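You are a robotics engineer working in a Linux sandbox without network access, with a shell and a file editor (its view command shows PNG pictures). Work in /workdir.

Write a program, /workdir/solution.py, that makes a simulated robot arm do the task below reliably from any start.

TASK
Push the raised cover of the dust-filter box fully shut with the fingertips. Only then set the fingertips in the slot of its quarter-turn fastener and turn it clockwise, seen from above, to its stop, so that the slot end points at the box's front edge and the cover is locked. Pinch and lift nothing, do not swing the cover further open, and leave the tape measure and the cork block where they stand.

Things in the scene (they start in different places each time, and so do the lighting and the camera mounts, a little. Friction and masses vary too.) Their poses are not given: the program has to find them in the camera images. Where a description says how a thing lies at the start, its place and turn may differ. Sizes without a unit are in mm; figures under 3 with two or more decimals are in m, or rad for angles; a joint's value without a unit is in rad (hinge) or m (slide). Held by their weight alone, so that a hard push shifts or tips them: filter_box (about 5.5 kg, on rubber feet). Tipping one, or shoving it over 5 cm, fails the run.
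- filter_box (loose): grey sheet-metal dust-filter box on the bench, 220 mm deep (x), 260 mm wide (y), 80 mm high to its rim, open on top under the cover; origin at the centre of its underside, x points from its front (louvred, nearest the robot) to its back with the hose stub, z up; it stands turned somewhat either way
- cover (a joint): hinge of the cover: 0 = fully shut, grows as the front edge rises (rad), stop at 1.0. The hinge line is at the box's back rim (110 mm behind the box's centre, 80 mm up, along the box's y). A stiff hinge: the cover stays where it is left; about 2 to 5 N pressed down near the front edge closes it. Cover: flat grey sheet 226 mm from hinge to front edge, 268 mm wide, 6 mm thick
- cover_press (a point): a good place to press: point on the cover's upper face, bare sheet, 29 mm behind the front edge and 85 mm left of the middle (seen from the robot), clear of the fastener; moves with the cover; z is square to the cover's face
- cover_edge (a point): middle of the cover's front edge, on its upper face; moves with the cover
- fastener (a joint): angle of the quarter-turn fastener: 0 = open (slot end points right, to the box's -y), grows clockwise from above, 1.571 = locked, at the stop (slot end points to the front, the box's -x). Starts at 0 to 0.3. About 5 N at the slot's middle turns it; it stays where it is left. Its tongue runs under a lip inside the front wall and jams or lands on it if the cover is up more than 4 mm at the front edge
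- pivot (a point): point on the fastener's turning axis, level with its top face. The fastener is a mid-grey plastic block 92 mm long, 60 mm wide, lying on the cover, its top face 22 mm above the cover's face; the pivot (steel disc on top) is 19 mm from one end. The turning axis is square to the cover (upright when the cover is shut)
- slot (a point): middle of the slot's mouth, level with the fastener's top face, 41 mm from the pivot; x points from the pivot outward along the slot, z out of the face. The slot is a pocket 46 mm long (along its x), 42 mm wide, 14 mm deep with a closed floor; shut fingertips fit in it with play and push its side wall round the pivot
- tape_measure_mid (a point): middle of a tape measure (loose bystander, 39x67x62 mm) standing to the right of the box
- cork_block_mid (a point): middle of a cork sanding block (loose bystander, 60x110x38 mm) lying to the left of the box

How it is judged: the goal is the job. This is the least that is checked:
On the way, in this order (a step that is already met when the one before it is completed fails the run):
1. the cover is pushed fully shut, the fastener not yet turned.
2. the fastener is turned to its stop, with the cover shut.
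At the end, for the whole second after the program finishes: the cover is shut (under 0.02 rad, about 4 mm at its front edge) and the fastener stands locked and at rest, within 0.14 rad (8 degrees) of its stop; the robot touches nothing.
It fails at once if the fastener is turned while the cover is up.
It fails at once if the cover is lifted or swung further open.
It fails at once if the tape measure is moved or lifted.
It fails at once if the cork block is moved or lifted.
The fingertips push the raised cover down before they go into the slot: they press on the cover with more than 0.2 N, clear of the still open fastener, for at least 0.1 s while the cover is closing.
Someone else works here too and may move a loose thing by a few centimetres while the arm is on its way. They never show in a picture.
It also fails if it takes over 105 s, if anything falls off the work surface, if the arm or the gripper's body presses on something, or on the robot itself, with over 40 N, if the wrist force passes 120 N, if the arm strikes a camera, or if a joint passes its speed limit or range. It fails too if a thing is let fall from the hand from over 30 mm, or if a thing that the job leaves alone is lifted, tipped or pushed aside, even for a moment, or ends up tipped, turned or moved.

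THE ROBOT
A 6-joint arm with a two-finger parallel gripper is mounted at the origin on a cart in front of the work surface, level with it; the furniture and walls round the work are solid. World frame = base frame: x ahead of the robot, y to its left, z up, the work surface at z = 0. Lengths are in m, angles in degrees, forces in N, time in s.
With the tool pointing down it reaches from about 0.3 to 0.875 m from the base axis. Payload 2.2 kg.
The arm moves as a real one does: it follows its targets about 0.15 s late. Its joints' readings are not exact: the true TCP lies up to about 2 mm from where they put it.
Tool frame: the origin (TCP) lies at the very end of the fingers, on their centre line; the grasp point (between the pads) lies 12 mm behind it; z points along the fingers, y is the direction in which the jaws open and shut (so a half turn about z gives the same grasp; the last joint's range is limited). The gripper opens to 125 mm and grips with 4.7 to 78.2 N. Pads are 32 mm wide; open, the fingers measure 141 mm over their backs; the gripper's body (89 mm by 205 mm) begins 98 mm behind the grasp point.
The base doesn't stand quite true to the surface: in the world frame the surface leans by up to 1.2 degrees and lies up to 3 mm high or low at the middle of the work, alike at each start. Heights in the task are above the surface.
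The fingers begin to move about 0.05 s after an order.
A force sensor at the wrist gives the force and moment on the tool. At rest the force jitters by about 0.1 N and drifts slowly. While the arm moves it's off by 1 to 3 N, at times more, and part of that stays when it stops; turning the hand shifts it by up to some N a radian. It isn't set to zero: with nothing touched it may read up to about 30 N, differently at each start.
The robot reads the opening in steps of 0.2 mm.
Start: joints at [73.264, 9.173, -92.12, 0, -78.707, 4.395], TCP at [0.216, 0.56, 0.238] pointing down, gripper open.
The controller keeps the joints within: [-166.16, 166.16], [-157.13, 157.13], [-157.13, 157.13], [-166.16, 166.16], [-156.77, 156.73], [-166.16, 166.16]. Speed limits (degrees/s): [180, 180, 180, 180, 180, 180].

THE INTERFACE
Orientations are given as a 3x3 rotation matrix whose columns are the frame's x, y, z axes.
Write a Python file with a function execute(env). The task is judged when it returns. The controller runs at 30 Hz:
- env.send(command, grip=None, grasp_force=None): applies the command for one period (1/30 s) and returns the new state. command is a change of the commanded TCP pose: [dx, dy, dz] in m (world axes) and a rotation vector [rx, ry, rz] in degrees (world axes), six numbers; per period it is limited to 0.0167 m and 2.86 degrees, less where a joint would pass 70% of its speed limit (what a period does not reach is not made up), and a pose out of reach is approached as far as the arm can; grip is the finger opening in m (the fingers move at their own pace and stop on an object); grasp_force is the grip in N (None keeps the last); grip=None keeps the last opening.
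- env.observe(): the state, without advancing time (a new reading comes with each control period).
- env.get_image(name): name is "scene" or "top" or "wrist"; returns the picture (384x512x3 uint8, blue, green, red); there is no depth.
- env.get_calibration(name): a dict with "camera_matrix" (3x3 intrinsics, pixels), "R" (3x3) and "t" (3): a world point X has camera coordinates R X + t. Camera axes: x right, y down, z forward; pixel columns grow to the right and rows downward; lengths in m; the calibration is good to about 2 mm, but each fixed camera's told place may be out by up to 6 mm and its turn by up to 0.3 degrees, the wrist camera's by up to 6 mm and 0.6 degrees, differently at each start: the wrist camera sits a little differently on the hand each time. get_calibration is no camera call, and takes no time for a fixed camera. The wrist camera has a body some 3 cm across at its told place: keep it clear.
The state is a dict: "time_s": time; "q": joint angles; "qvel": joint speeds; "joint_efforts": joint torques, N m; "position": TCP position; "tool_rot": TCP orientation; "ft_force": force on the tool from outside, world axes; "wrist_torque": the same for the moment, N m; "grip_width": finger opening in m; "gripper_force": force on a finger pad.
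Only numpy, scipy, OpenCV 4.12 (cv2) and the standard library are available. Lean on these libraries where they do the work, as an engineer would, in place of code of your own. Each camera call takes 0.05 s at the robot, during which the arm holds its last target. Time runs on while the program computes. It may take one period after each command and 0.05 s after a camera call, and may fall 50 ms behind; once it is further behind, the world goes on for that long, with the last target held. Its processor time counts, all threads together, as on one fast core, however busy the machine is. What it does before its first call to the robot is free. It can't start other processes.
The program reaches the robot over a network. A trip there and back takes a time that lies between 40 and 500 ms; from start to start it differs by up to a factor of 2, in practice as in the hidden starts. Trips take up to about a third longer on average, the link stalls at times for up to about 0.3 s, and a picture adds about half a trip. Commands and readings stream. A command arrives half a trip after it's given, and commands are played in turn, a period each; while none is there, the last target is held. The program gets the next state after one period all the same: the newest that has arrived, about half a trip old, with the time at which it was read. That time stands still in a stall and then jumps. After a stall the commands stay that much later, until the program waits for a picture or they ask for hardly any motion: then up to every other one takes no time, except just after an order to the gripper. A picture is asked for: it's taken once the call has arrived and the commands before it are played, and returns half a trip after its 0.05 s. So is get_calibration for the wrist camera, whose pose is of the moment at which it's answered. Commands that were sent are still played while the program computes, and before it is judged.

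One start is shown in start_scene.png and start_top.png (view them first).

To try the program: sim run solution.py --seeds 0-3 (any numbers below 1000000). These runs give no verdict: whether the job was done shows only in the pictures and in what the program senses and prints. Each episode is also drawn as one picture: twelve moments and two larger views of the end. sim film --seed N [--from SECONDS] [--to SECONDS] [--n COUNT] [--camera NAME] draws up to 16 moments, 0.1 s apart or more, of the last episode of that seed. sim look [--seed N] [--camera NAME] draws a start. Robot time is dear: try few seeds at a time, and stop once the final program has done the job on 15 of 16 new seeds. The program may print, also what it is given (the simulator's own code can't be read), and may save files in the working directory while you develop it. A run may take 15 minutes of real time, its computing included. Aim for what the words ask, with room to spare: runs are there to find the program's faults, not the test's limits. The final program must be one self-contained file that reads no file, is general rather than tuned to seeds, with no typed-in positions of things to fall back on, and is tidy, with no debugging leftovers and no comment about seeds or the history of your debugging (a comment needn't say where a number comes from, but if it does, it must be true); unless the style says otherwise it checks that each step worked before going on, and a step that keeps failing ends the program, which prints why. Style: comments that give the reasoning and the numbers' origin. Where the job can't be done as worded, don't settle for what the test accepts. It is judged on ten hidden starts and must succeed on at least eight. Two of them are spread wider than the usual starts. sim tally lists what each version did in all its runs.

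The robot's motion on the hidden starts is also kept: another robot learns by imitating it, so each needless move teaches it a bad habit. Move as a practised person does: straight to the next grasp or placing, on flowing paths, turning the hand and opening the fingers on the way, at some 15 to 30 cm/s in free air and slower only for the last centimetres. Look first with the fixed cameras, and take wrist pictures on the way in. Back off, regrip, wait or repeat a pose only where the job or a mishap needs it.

View /workdir/start_scene.png

View /workdir/start_top.png

```bash
cd /workdir; ls -la; sim --help; sim run --help; sim look --help; sim film --help; nproc; python3 -c "import matplotlib; print(1)"
```

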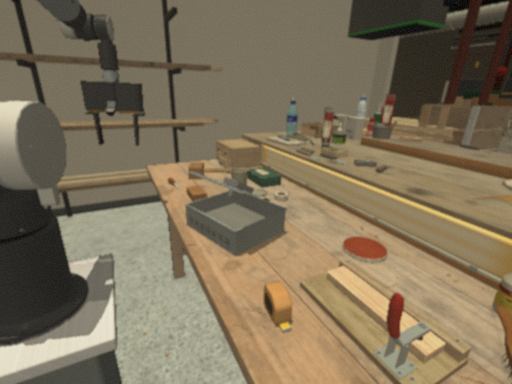

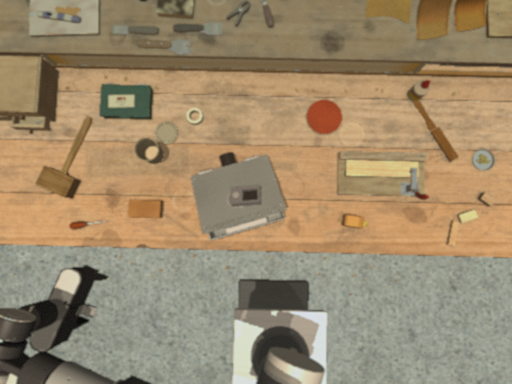

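```text
total 604
drwxr-xr-x  3 agent agent   4096 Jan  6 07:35 .
drwxr-xr-x 23 root  root    4096 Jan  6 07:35 ..
drwxr-xr-x  2 agent agent   4096 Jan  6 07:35 pics
-rw-r--r--  1 agent agent 318491 Jan  1  1970 start_scene.png
-rw-r--r--  1 agent agent 283292 Jan  1  1970 start_top.png
usage: sim [-h] {run,look,film,tally} ...

positional arguments:
  {run,look,film,tally}

options:
  -h, --help            show this help message and exit
usage: sim run [-h] [--seeds SEEDS] [--film] program

positional arguments:
  program

options:
  -h, --help     show this help message and exit
  --seeds SEEDS
  --film
usage: sim look [-h] [--seed SEED] [--camera CAMERA]

options:
  -h, --help       show this help message and exit
  --seed SEED
  --camera CAMERA
usage: sim film [-h] [--seed SEED] [--from START] [--to STOP] [--n N]
                [--camera CAMERA]

options:
  -h, --help       show this help message and exit
  --seed SEED
  --from START
  --to STOP
  --n N
  --camera CAMERA
4
Traceback (most recent call last):
  File "<string>", line 1, in <module>
    import matplotlib; print(1)
    ^^^^^^^^^^^^^^^^^
ModuleNotFoundError: No module named 'matplotlib'
```

```bash
cd /workdir; python3 -c "
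import cv2,numpy as np
a=cv2.imread('start_scene.png')[140:280,160:320];b=cv2.imread('start_top.png')[125:265,160:320]
cv2.imwrite('pics/z.png',cv2.resize(np.hstack([a,b]),None,fx=5,fy=5,interpolation=cv2.INTER_CUBIC))"; ls pics; sim look --seed 1; sim look --seed 2 --camera wrist; ls pics
```

View /workdir/pics/z.png

```text
z.png
picture: /workdir/pics/look_1.png
picture: /workdir/pics/look_2.png
look_1.png
look_2.png
z.png
```

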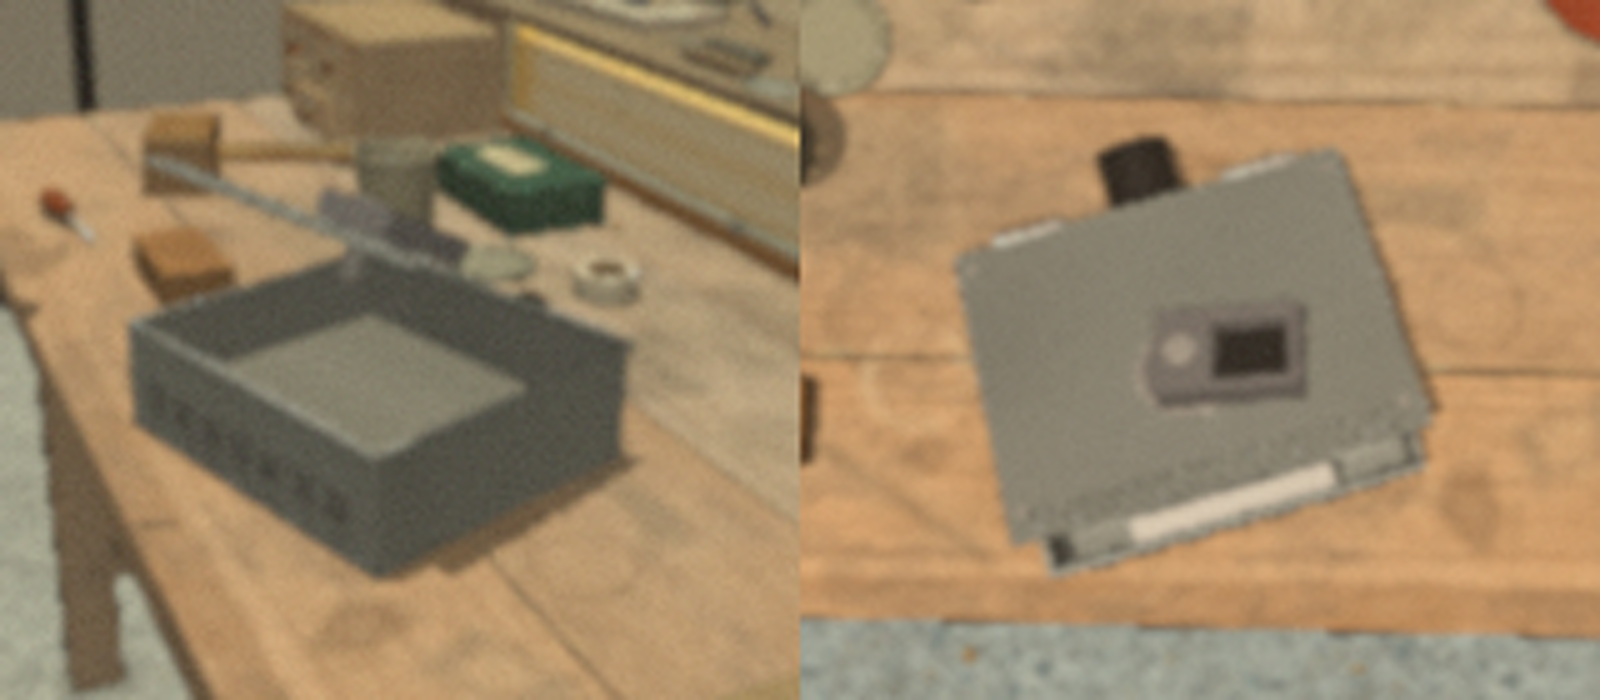

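View /workdir/pics/look_1.png

View /workdir/pics/look_2.png

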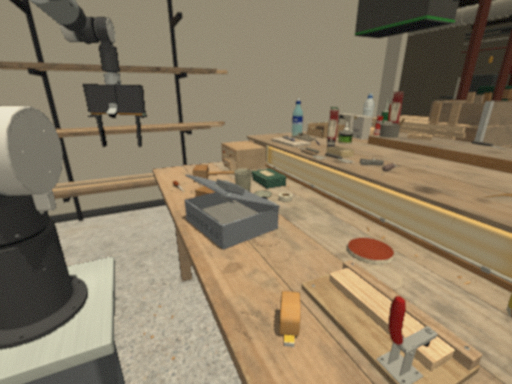

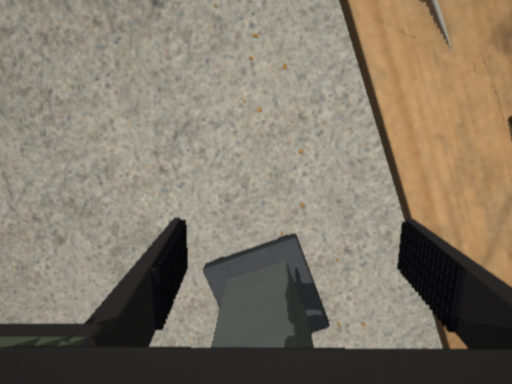

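```bash
cd /workdir; mkdir -p data dev; cat > dev/cap.py <<'E'
import pickle, numpy as np, os
def execute(env):
    d={'s':env.observe()}
    for n in ('top','scene','wrist'):
        t=env.observe()['time_s']
        d[n]=(env.get_image(n),env.get_calibration(n))
    d['s2']=env.send([0]*6)
    k=len([f for f in os.listdir('data') if f.startswith('cap')])
    pickle.dump(d,open('data/cap%02d_%d.pkl'%(k,int(d['top'][0].sum())%1000),'wb'))
    np.set_printoptions(precision=4,suppress=True)
    print(d['s'],d['s2']['time_s'])
    for n in ('top','scene','wrist'):
        c=d[n][1]; R=np.array(c['R']); print(n,c['camera_matrix'],R,-R.T@np.array(c['t']), list(c))
E
time sim run dev/cap.py --seeds 0-1; ls data pics
```

```text
seed 0: ran (4.32 s)
  peaks (forces smoothed over 0.04 s; joint_speed as a share of its limit): {'wrist_N': 0.11, 'joint_speed': 0.0}
  printed:
    {'time_s': 0.0, 'q': array([ 73.2568,   9.1742, -92.71  ,   0.1299, -78.6962,   4.3919]), 'qvel': array([ 0.0595, -0.0101, -0.1502, -0.0607, -0.1438, -0.0162]), 'joint_efforts': array([  0.5588, -43.6954,  30.2518,  -1.7172,  -0.1032,   0.0078]), 'position': array([0.214 , 0.555 , 0.2329]), 'tool_rot': array([[ 0.361 ,  0.9326, -0.005 ],
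           [ 0.9325, -0.361 , -0.0091],
           [-0.0103, -0.0014, -0.9999]]), 'ft_force': array([  3.7797,   7.3101, -12.2474]), 'wrist_torque': array([ 0.1824, -0.2275, -0.0785]), 'gripper_force': 0.0, 'grip_width': 0.12509499999999998} 2.4833
    top [[416.4648   0.     255.8693]
     [  0.     416.4648 192.3919]
     [  0.       0.       1.    ]] [[ 0.0026 -0.9999  0.014 ]
     [-0.9941 -0.0041 -0.1087]
     [ 0.1087 -0.0136 -0.994 ]] [0.4192 0.1264 1.4499] ['camera_matrix', 'R', 't']
    scene [[272.7806   0.     254.8315]
     [  0.     272.7806 194.9668]
     [  0.       0.       1.    ]] [[ 0.9092 -0.4162 -0.0132]
     [-0.1579 -0.3152 -0.9358]
     [ 0.3854  0.8529 -0.3523]] [ 0.2135 -0.6371  0.4399] ['camera_matrix', 'R', 't']
    wrist [[370.9209   0.     255.5246]
     [  0.     370.9209 190.9614]
     [  0.       0.       1.    ]] [[ 0.9325 -0.3611 -0.0015]
     [-0.3488 -0.9018  0.2552]
     [-0.0935 -0.2374 -0.9669]] [0.2239 0.6382 0.4368] ['camera_matrix', 'R', 't']
seed 1: ran (4.92 s)
  peaks (forces smoothed over 0.04 s; joint_speed as a share of its limit): {'wrist_N': 0.11, 'joint_speed': 0.0}
  printed:
    {'time_s': 0.0, 'q': array([ 73.258 ,   9.1753, -92.7116,   0.1287, -78.6958,   4.395 ]), 'qvel': array([-0.0287,  0.052 , -0.1314, -0.0129,  0.1017,  0.0951]), 'joint_efforts': array([  0.5629, -43.7201,  30.2611,  -1.7144,  -0.0824,   0.0178]), 'position': array([0.214 , 0.555 , 0.2328]), 'tool_rot': array([[ 0.361 ,  0.9326, -0.005 ],
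           [ 0.9325, -0.361 , -0.0091],
           [-0.0103, -0.0014, -0.9999]]), 'ft_force': array([ 1.1012, -6.9365, -3.1573]), 'wrist_torque': array([-0.0694,  0.0323, -0.0816]), 'gripper_force': 0.0, 'grip_width': 0.12509499999999998} 3.1083
    top [[416.4648   0.     255.8693]
     [  0.     416.4648 192.3919]
     [  0.       0.       1.    ]] [[-0.0194 -0.9997  0.0171]
     [-0.9963  0.0179 -0.0845]
     [ 0.0842 -0.0187 -0.9963]] [0.4191 0.1157 1.4455] ['camera_matrix', 'R', 't']
    scene [[272.7806   0.     254.8315]
     [  0.     272.7806 194.9668]
     [  0.       0.       1.    ]] [[ 0.9052 -0.4247  0.0146]
     [-0.1394 -0.3295 -0.9338]
     [ 0.4014  0.8433 -0.3575]] [ 0.2296 -0.6187  0.4426] ['camera_matrix', 'R', 't']
    wrist [[370.9209   0.     255.5246]
     [  0.     370.9209 190.9614]
     [  0.       0.       1.    ]] [[ 0.9325 -0.3611 -0.0015]
     [-0.3488 -0.9018  0.2552]
     [-0.0935 -0.2374 -0.9669]] [0.2239 0.6382 0.4368] ['camera_matrix', 'R', 't']
seed 0 drawn, picture: /workdir/pics/film_2_0.png
seed 1 drawn, picture: /workdir/pics/film_2_1.png
2 run
data:
cap00_572.pkl
cap01_59.pkl

pics:
film_2_0.png
film_2_1.png
look_1.png
look_2.png
z.png

real	0m8.701s
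user	0m0.023s
sys	0m0.008s
```

```bash
cd /workdir; sed -i "s/for n in ('top','scene','wrist'):\n        t/X/; /print(/d; /c=d\[n\]/d" dev/cap.py; python3 - <<'E'
s=open('dev/cap.py').read()
s=s[:s.index('    np.set_print')]
open('dev/cap.py','w').write(s)
E
sim run dev/cap.py --seeds 2-11 | grep ran; python3 - <<'E'
import pickle,glob,cv2,numpy as np
T=[];S=[]
for f in sorted(glob.glob('data/cap*')):
    d=pickle.load(open(f,'rb'))
    T.append(cv2.resize(d['top'][0][110:280,110:380],None,fx=1.8,fy=1.8,interpolation=cv2.INTER_CUBIC));S.append(cv2.resize(d['scene'][0][130:300,110:380],None,fx=1.8,fy=1.8,interpolation=cv2.INTER_CUBIC))
g=lambda L:np.vstack([np.hstack(L[i:i+4]) for i in range(0,12,4)])
cv2.imwrite('pics/T.png',g(T));cv2.imwrite('pics/S.png',g(S))
E
ls data
```

View /workdir/pics/T.png

View /workdir/pics/S.png

```text
seed 2: ran (4.13 s)
seed 3: ran (4.83 s)
seed 4: ran (4.57 s)
seed 5: ran (4.43 s)
seed 6: ran (3.6 s)
seed 7: ran (3.49 s)
seed 8: ran (5.02 s)
seed 9: ran (4.37 s)
seed 10: ran (3.34 s)
seed 11: ran (3.58 s)
cap00_572.pkl
cap01_59.pkl
cap02_339.pkl
cap03_414.pkl
cap04_841.pkl
cap05_72.pkl
cap06_85.pkl
cap07_998.pkl
cap08_945.pkl
cap09_949.pkl
cap10_180.pkl
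cap11_195.pkl
```

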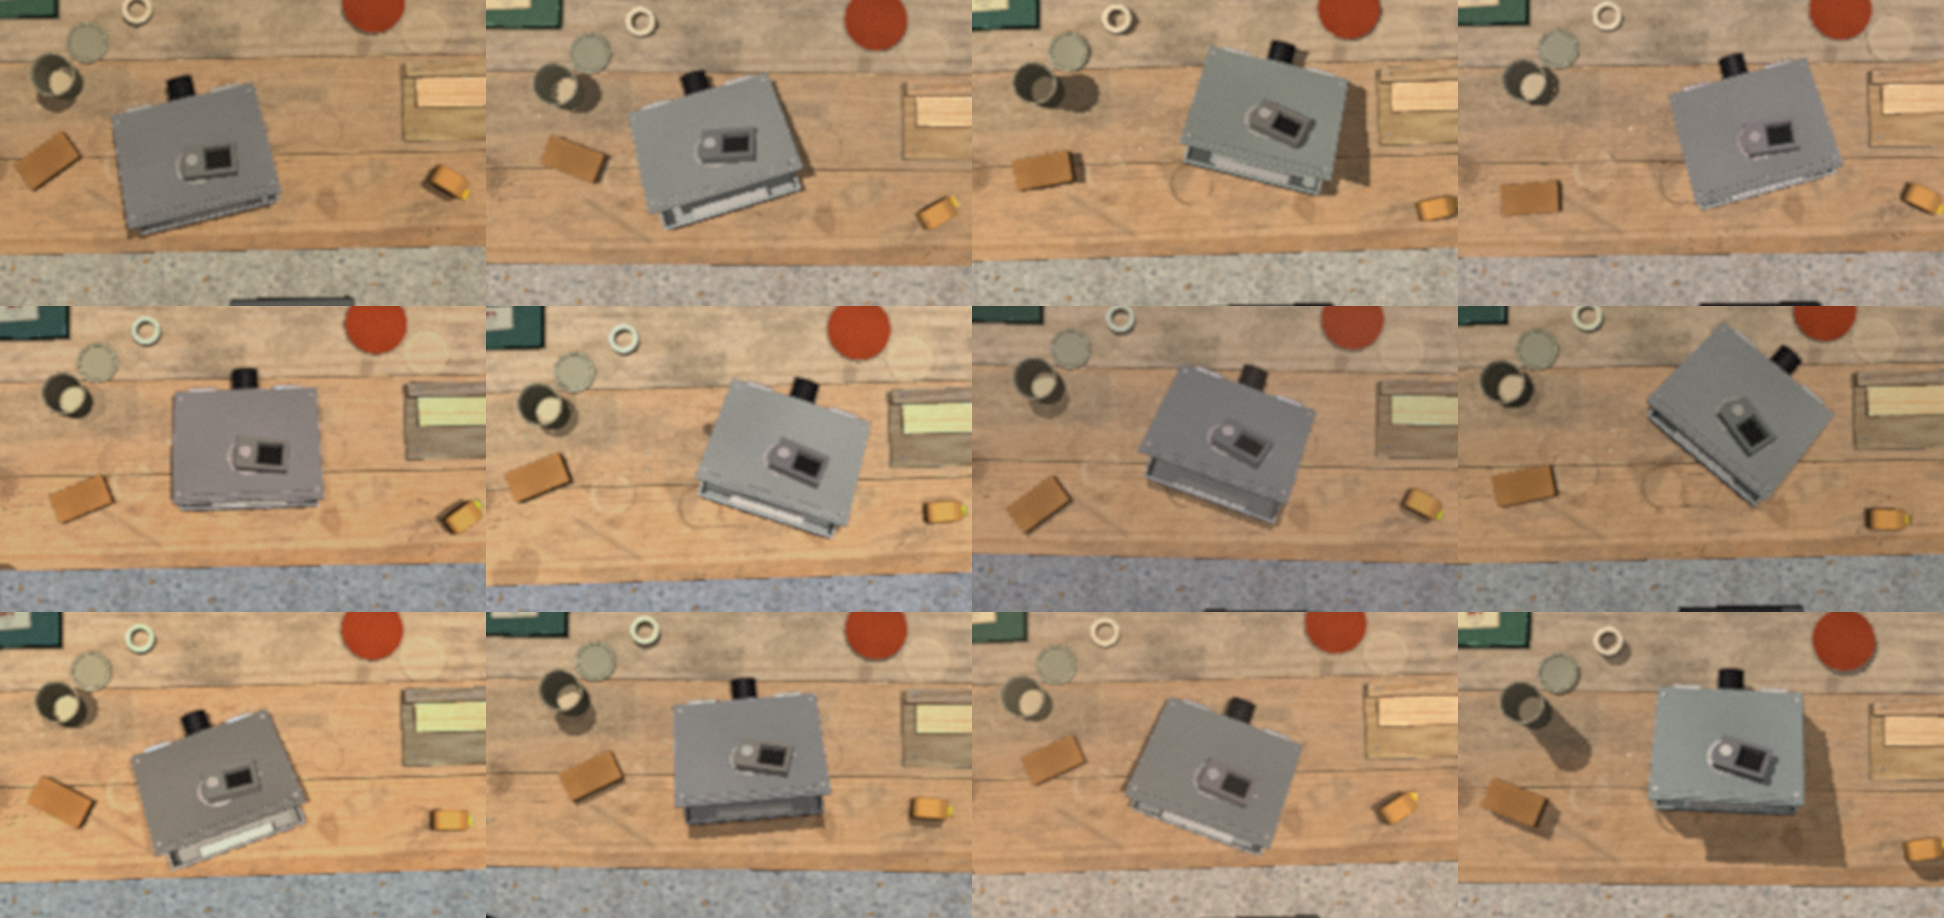

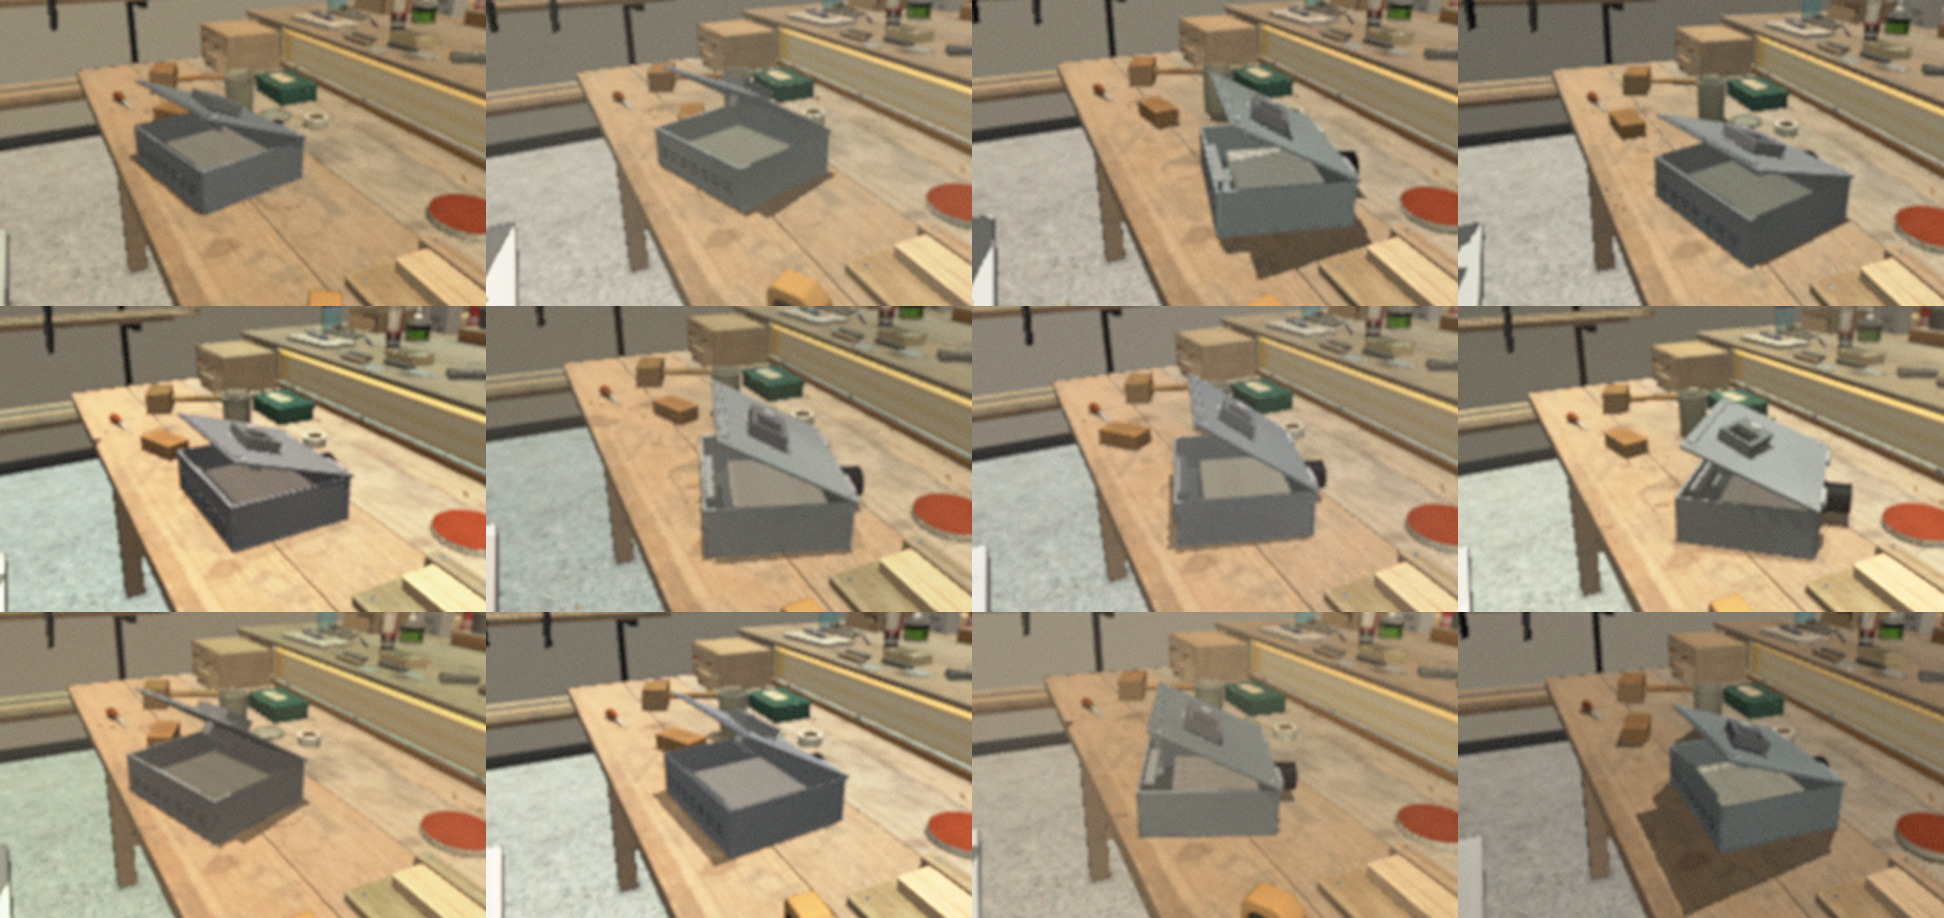

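```bash
cd /workdir; cat > dev/survey.py <<'E'
import pickle, numpy as np, cv2
from scipy.spatial.transform import Rotation as Ro
def execute(env):
    s=env.observe(); P=s['position'].copy(); R=s['tool_rot'].copy(); log=[]; pics=[]
    def shot(n):
        t0=env.observe(); im=env.get_image(n); st=env.observe(); c=env.get_calibration(n); pics.append((n,im,c,st,env.observe(),t0)); return im,c
    im,c=shot('top'); shot('scene'); shot('wrist')
    f=im.astype(float); g=((f[...,2]-f[...,0])/(f.sum(2)+1)<0.06).astype(np.uint8); g[245:]=0;g[:120]=0
    g=cv2.morphologyEx(g,cv2.MORPH_OPEN,np.ones((15,15))); n,l,st,ce=cv2.connectedComponentsWithStats(g); k=1+st[1:,4].argmax()
    Rc=np.array(c['R']);o=-Rc.T@c['t'];d=Rc.T@np.linalg.inv(c['camera_matrix'])@[*ce[k],1];X=o+d*(0.12-o[2])/d[2]; print(X)
    def go(p,yaw,T):
        nonlocal P,R
        a=np.radians(yaw);Rt=np.array([[np.cos(a),np.sin(a),0],[np.sin(a),-np.cos(a),0],[0,0,-1]])
        rv=Ro.from_matrix(Rt@R.T).as_rotvec(degrees=True);dp=np.array(p)-P;N=int(T*30);u=np.linspace(0,1,N+1);m=np.diff(10*u**3-15*u**4+6*u**5)
        for w in m:
            P=P+dp*w; s=env.send([*(dp*w),*(rv*w)],grip=0.0,grasp_force=40); log.append((P,s))
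        R=Rt
    go([X[0]-0.08,X[1]+0.12,0.32],90,2.5); shot('wrist')
    go([X[0]-0.08,X[1]+0.06,0.25],100,1); shot('wrist'); shot('scene')
    go([X[0]-0.02,X[1]-0.04,0.22],95,1); shot('wrist')
    go([X[0]-0.06,X[1]-0.0,0.24],10,1.5); shot('wrist'); shot('scene')
    pickle.dump((log,pics),open('data/survey.pkl','wb'))
E
sim run dev/survey.py --seeds 0; python3 - <<'E'
import pickle,cv2,numpy as np
log,pics=pickle.load(open('data/survey.pkl','rb'))
np.set_printoptions(precision=4,suppress=True,linewidth=150)
L=[p[1] for p in pics[3:]]
cv2.imwrite('pics/W.png',cv2.resize(np.vstack([np.hstack(L[:3]),np.hstack(L[3:6])]),None,fx=1.3,fy=1.3))
for n,im,c,s,s2,s0 in pics:
    print(n,s0['time_s'],s['time_s'],s2['time_s'],s0['position'],s['position'],s2['position'],s['grip_width'])
    if n=='wrist':
        R=np.array(c['R']);print('   ',s2['tool_rot'].T@(-R.T@c['t']-s2['position']),(R@s2['tool_rot']).ravel())
for P,s in log[::4]: print(round(s['time_s'],3),P,s['position'],s['ft_force'])
E
```

View /workdir/pics/W.png

```text
seed 0: ran (16.77 s)
  peaks (forces smoothed over 0.04 s; joint_speed as a share of its limit): {'wrist_N': 3.42, 'joint_speed': 0.52}
  printed:
    [0.56100228 0.17026876 0.12      ]
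seed 0 drawn, picture: /workdir/pics/film_13_0.png
1 run
top 0.0 0.5083 0.5083 [0.214  0.555  0.2329] [0.214  0.555  0.2329] [0.214  0.555  0.2329] 0.12509499999999998
scene 0.5083 1.2583 1.2583 [0.214  0.555  0.2329] [0.2141 0.555  0.2329] [0.2141 0.555  0.2329] 0.12509499999999998
wrist 1.2583 1.975 2.45 [0.2141 0.555  0.2329] [0.2141 0.555  0.2329] [0.214  0.555  0.2328] 0.12509499999999998
    [ 0.0791 -0.0212 -0.2047] [-0.0001  1.      0.0001 -0.9695 -0.0001 -0.2452 -0.2452 -0.0002  0.9695]
wrist 4.9833 5.8583 6.2833 [0.4387 0.3378 0.3116] [0.4829 0.2952 0.3255] [0.4832 0.295  0.3256] 0.000394
    [ 0.0791 -0.0212 -0.2047] [-0.      1.      0.0001 -0.9695 -0.     -0.2452 -0.2452 -0.0001  0.9695]
wrist 7.1667 7.9417 8.5 [0.4836 0.2889 0.3184] [0.4834 0.2353 0.2564] [0.4832 0.2351 0.2556] 0.000394
    [ 0.0791 -0.0212 -0.2047] [-0.0001  1.      0.0001 -0.9695 -0.0001 -0.2452 -0.2452 -0.0001  0.9695]
scene 8.5 9.3417 9.3417 [0.4832 0.2351 0.2556] [0.4832 0.2349 0.2556] [0.4832 0.2349 0.2556] 0.000394
wrist 10.3417 11.1083 11.6083 [0.5004 0.207  0.2476] [0.5429 0.1357 0.2258] [0.5432 0.1351 0.2256] 0.000394
    [ 0.0791 -0.0212 -0.2047] [-0.0001  1.      0.0001 -0.9695 -0.     -0.2452 -0.2452 -0.0001  0.9695]
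wrist 13.1 14.025 14.4833 [0.5235 0.1571 0.2376] [0.5037 0.1749 0.2457] [0.5033 0.175  0.2456] 0.000394
    [ 0.0791 -0.0212 -0.2047] [-0.      1.      0.0001 -0.9695 -0.     -0.2451 -0.2451 -0.0001  0.9695]
scene 14.4833 15.2417 15.2417 [0.5033 0.175  0.2456] [0.5032 0.175  0.2456] [0.5032 0.175  0.2456] 0.000394
2.483 [0.214  0.555  0.2329] [0.214  0.555  0.2329] [  3.8386   7.1789 -12.2544]
2.708 [0.2147 0.5543 0.2331] [0.214  0.555  0.2329] [  3.8631   7.2277 -12.2183]
2.842 [0.2179 0.5512 0.2341] [0.214  0.555  0.2329] [  4.0387   7.249  -12.3482]
2.983 [0.2246 0.5445 0.2363] [0.2141 0.555  0.2329] [  3.9428   7.3023 -12.2615]
3.067 [0.2355 0.5337 0.2399] [0.2141 0.555  0.2328] [  3.8453   7.2293 -12.2517]
3.2 [0.2508 0.5186 0.2449] [0.2141 0.555  0.233 ] [  3.78     7.0388 -12.3763]
3.308 [0.2701 0.4994 0.2512] [0.2152 0.5553 0.2346] [  3.8244   7.1088 -12.743 ]
3.442 [0.2927 0.477  0.2585] [0.2202 0.5537 0.2385] [  3.1156   7.4422 -12.1242]
3.625 [0.3178 0.4521 0.2667] [0.2328 0.5441 0.2447] [  2.6333   7.5186 -13.5147]
3.7 [0.3442 0.4259 0.2753] [0.2398 0.5367 0.2466] [  3.0883   7.1333 -12.0802]
3.925 [0.3707 0.3996 0.284 ] [0.2686 0.5084 0.2562] [  2.5187   8.1688 -13.002 ]
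4.025 [0.3963 0.3743 0.2923] [0.2848 0.4925 0.2616] [  2.1192   8.8239 -12.0456]
4.1 [0.4196 0.3512 0.3   ] [0.2981 0.4795 0.266 ] [  3.2992   6.9217 -12.1565]
4.233 [0.4398 0.3311 0.3065] [0.3234 0.4545 0.2743] [  2.4875   6.3601 -11.5488]
4.367 [0.4561 0.315  0.3119] [0.3499 0.4281 0.2829] [  1.5233   8.271  -12.4607]
4.55 [0.4681 0.303  0.3158] [0.3844 0.3922 0.2928] [  6.2898   6.0398 -12.3058]
4.717 [0.4759 0.2954 0.3183] [0.3973 0.3782 0.297 ] [  0.1295   7.967  -12.761 ]
4.858 [0.4798 0.2915 0.3196] [0.4195 0.3569 0.3054] [  2.6893   6.5678 -11.9296]
4.983 [0.481  0.2903 0.32  ] [0.4387 0.3378 0.3116] [  3.233    7.0183 -11.3042]
6.325 [0.481  0.2901 0.3198] [0.4832 0.295  0.3256] [  1.1989   7.2173 -12.129 ]
6.417 [0.481  0.2868 0.3159] [0.4832 0.2949 0.3256] [  1.2227   7.5099 -12.3231]
6.583 [0.481  0.2777 0.3053] [0.4832 0.295  0.3256] [  1.3308   7.4709 -12.0896]
6.733 [0.481  0.264  0.2894] [0.4832 0.295  0.3256] [  1.3358   7.3874 -12.0425]
6.867 [0.481  0.2493 0.2722] [0.4833 0.2949 0.3256] [  1.1888   7.4397 -12.23  ]
6.992 [0.481  0.2376 0.2585] [0.4834 0.2946 0.3256] [  1.3397   7.7758 -11.5598]
7.092 [0.481  0.2314 0.2513] [0.4838 0.2924 0.323 ] [  0.7816   8.149  -10.9791]
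7.167 [0.481  0.2303 0.25  ] [0.4836 0.2889 0.3184] [  1.1776   8.9686 -10.1186]
9.45 [0.4822 0.2283 0.2494] [0.4832 0.2349 0.2556] [  0.1308   7.0509 -12.0863]
9.65 [0.4883 0.2181 0.2463] [0.4833 0.235  0.2557] [  0.0903   6.8627 -11.8157]
9.775 [0.5    0.1985 0.2405] [0.4833 0.2349 0.2557] [ -0.0164   6.9488 -11.879 ]
9.858 [0.5147 0.174  0.2331] [0.4833 0.2349 0.2557] [ -0.1693   6.9886 -12.0321]
10.025 [0.5284 0.1513 0.2263] [0.4837 0.2345 0.2557] [ -0.2997   8.0133 -12.7255]
10.158 [0.5375 0.1361 0.2217] [0.4872 0.2293 0.2549] [ -0.8441   9.0041 -12.3515]
10.275 [0.5408 0.1305 0.2201] [0.4945 0.2171 0.2509] [ -1.5799   7.2954 -11.7413]
11.675 [0.541  0.1303 0.22  ] [0.5432 0.135  0.2256] [  0.4488   7.0197 -12.1981]
11.792 [0.5402 0.131  0.2204] [0.5432 0.135  0.2256] [  0.7021   7.2968 -12.4978]
11.933 [0.5379 0.1333 0.2215] [0.5432 0.135  0.2256] [  0.6071   7.2571 -12.218 ]
12.067 [0.5339 0.1374 0.2236] [0.5432 0.135  0.2256] [  0.7401   7.1023 -12.1878]
12.2 [0.5283 0.143  0.2263] [0.5432 0.135  0.2256] [  0.6565   7.31   -12.142 ]
12.267 [0.5218 0.1494 0.2296] [0.5432 0.135  0.2256] [  0.4937   7.0156 -12.2139]
12.4 [0.5153 0.156  0.2329] [0.5432 0.135  0.2256] [  0.1921   7.5139 -12.315 ]
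12.6 [0.5094 0.1619 0.2358] [0.5427 0.1368 0.2274] [  1.8742   8.1715 -11.3337]
12.742 [0.5049 0.1664 0.238 ] [0.5394 0.141  0.2293] [  2.2727   6.7806 -11.4826]
12.858 [0.5022 0.1691 0.2394] [0.5349 0.1454 0.2316] [  2.9293   7.1976 -12.6212]
12.992 [0.5011 0.1702 0.2399] [0.5288 0.1517 0.2348] [  4.7242   5.7121 -12.0765]
```

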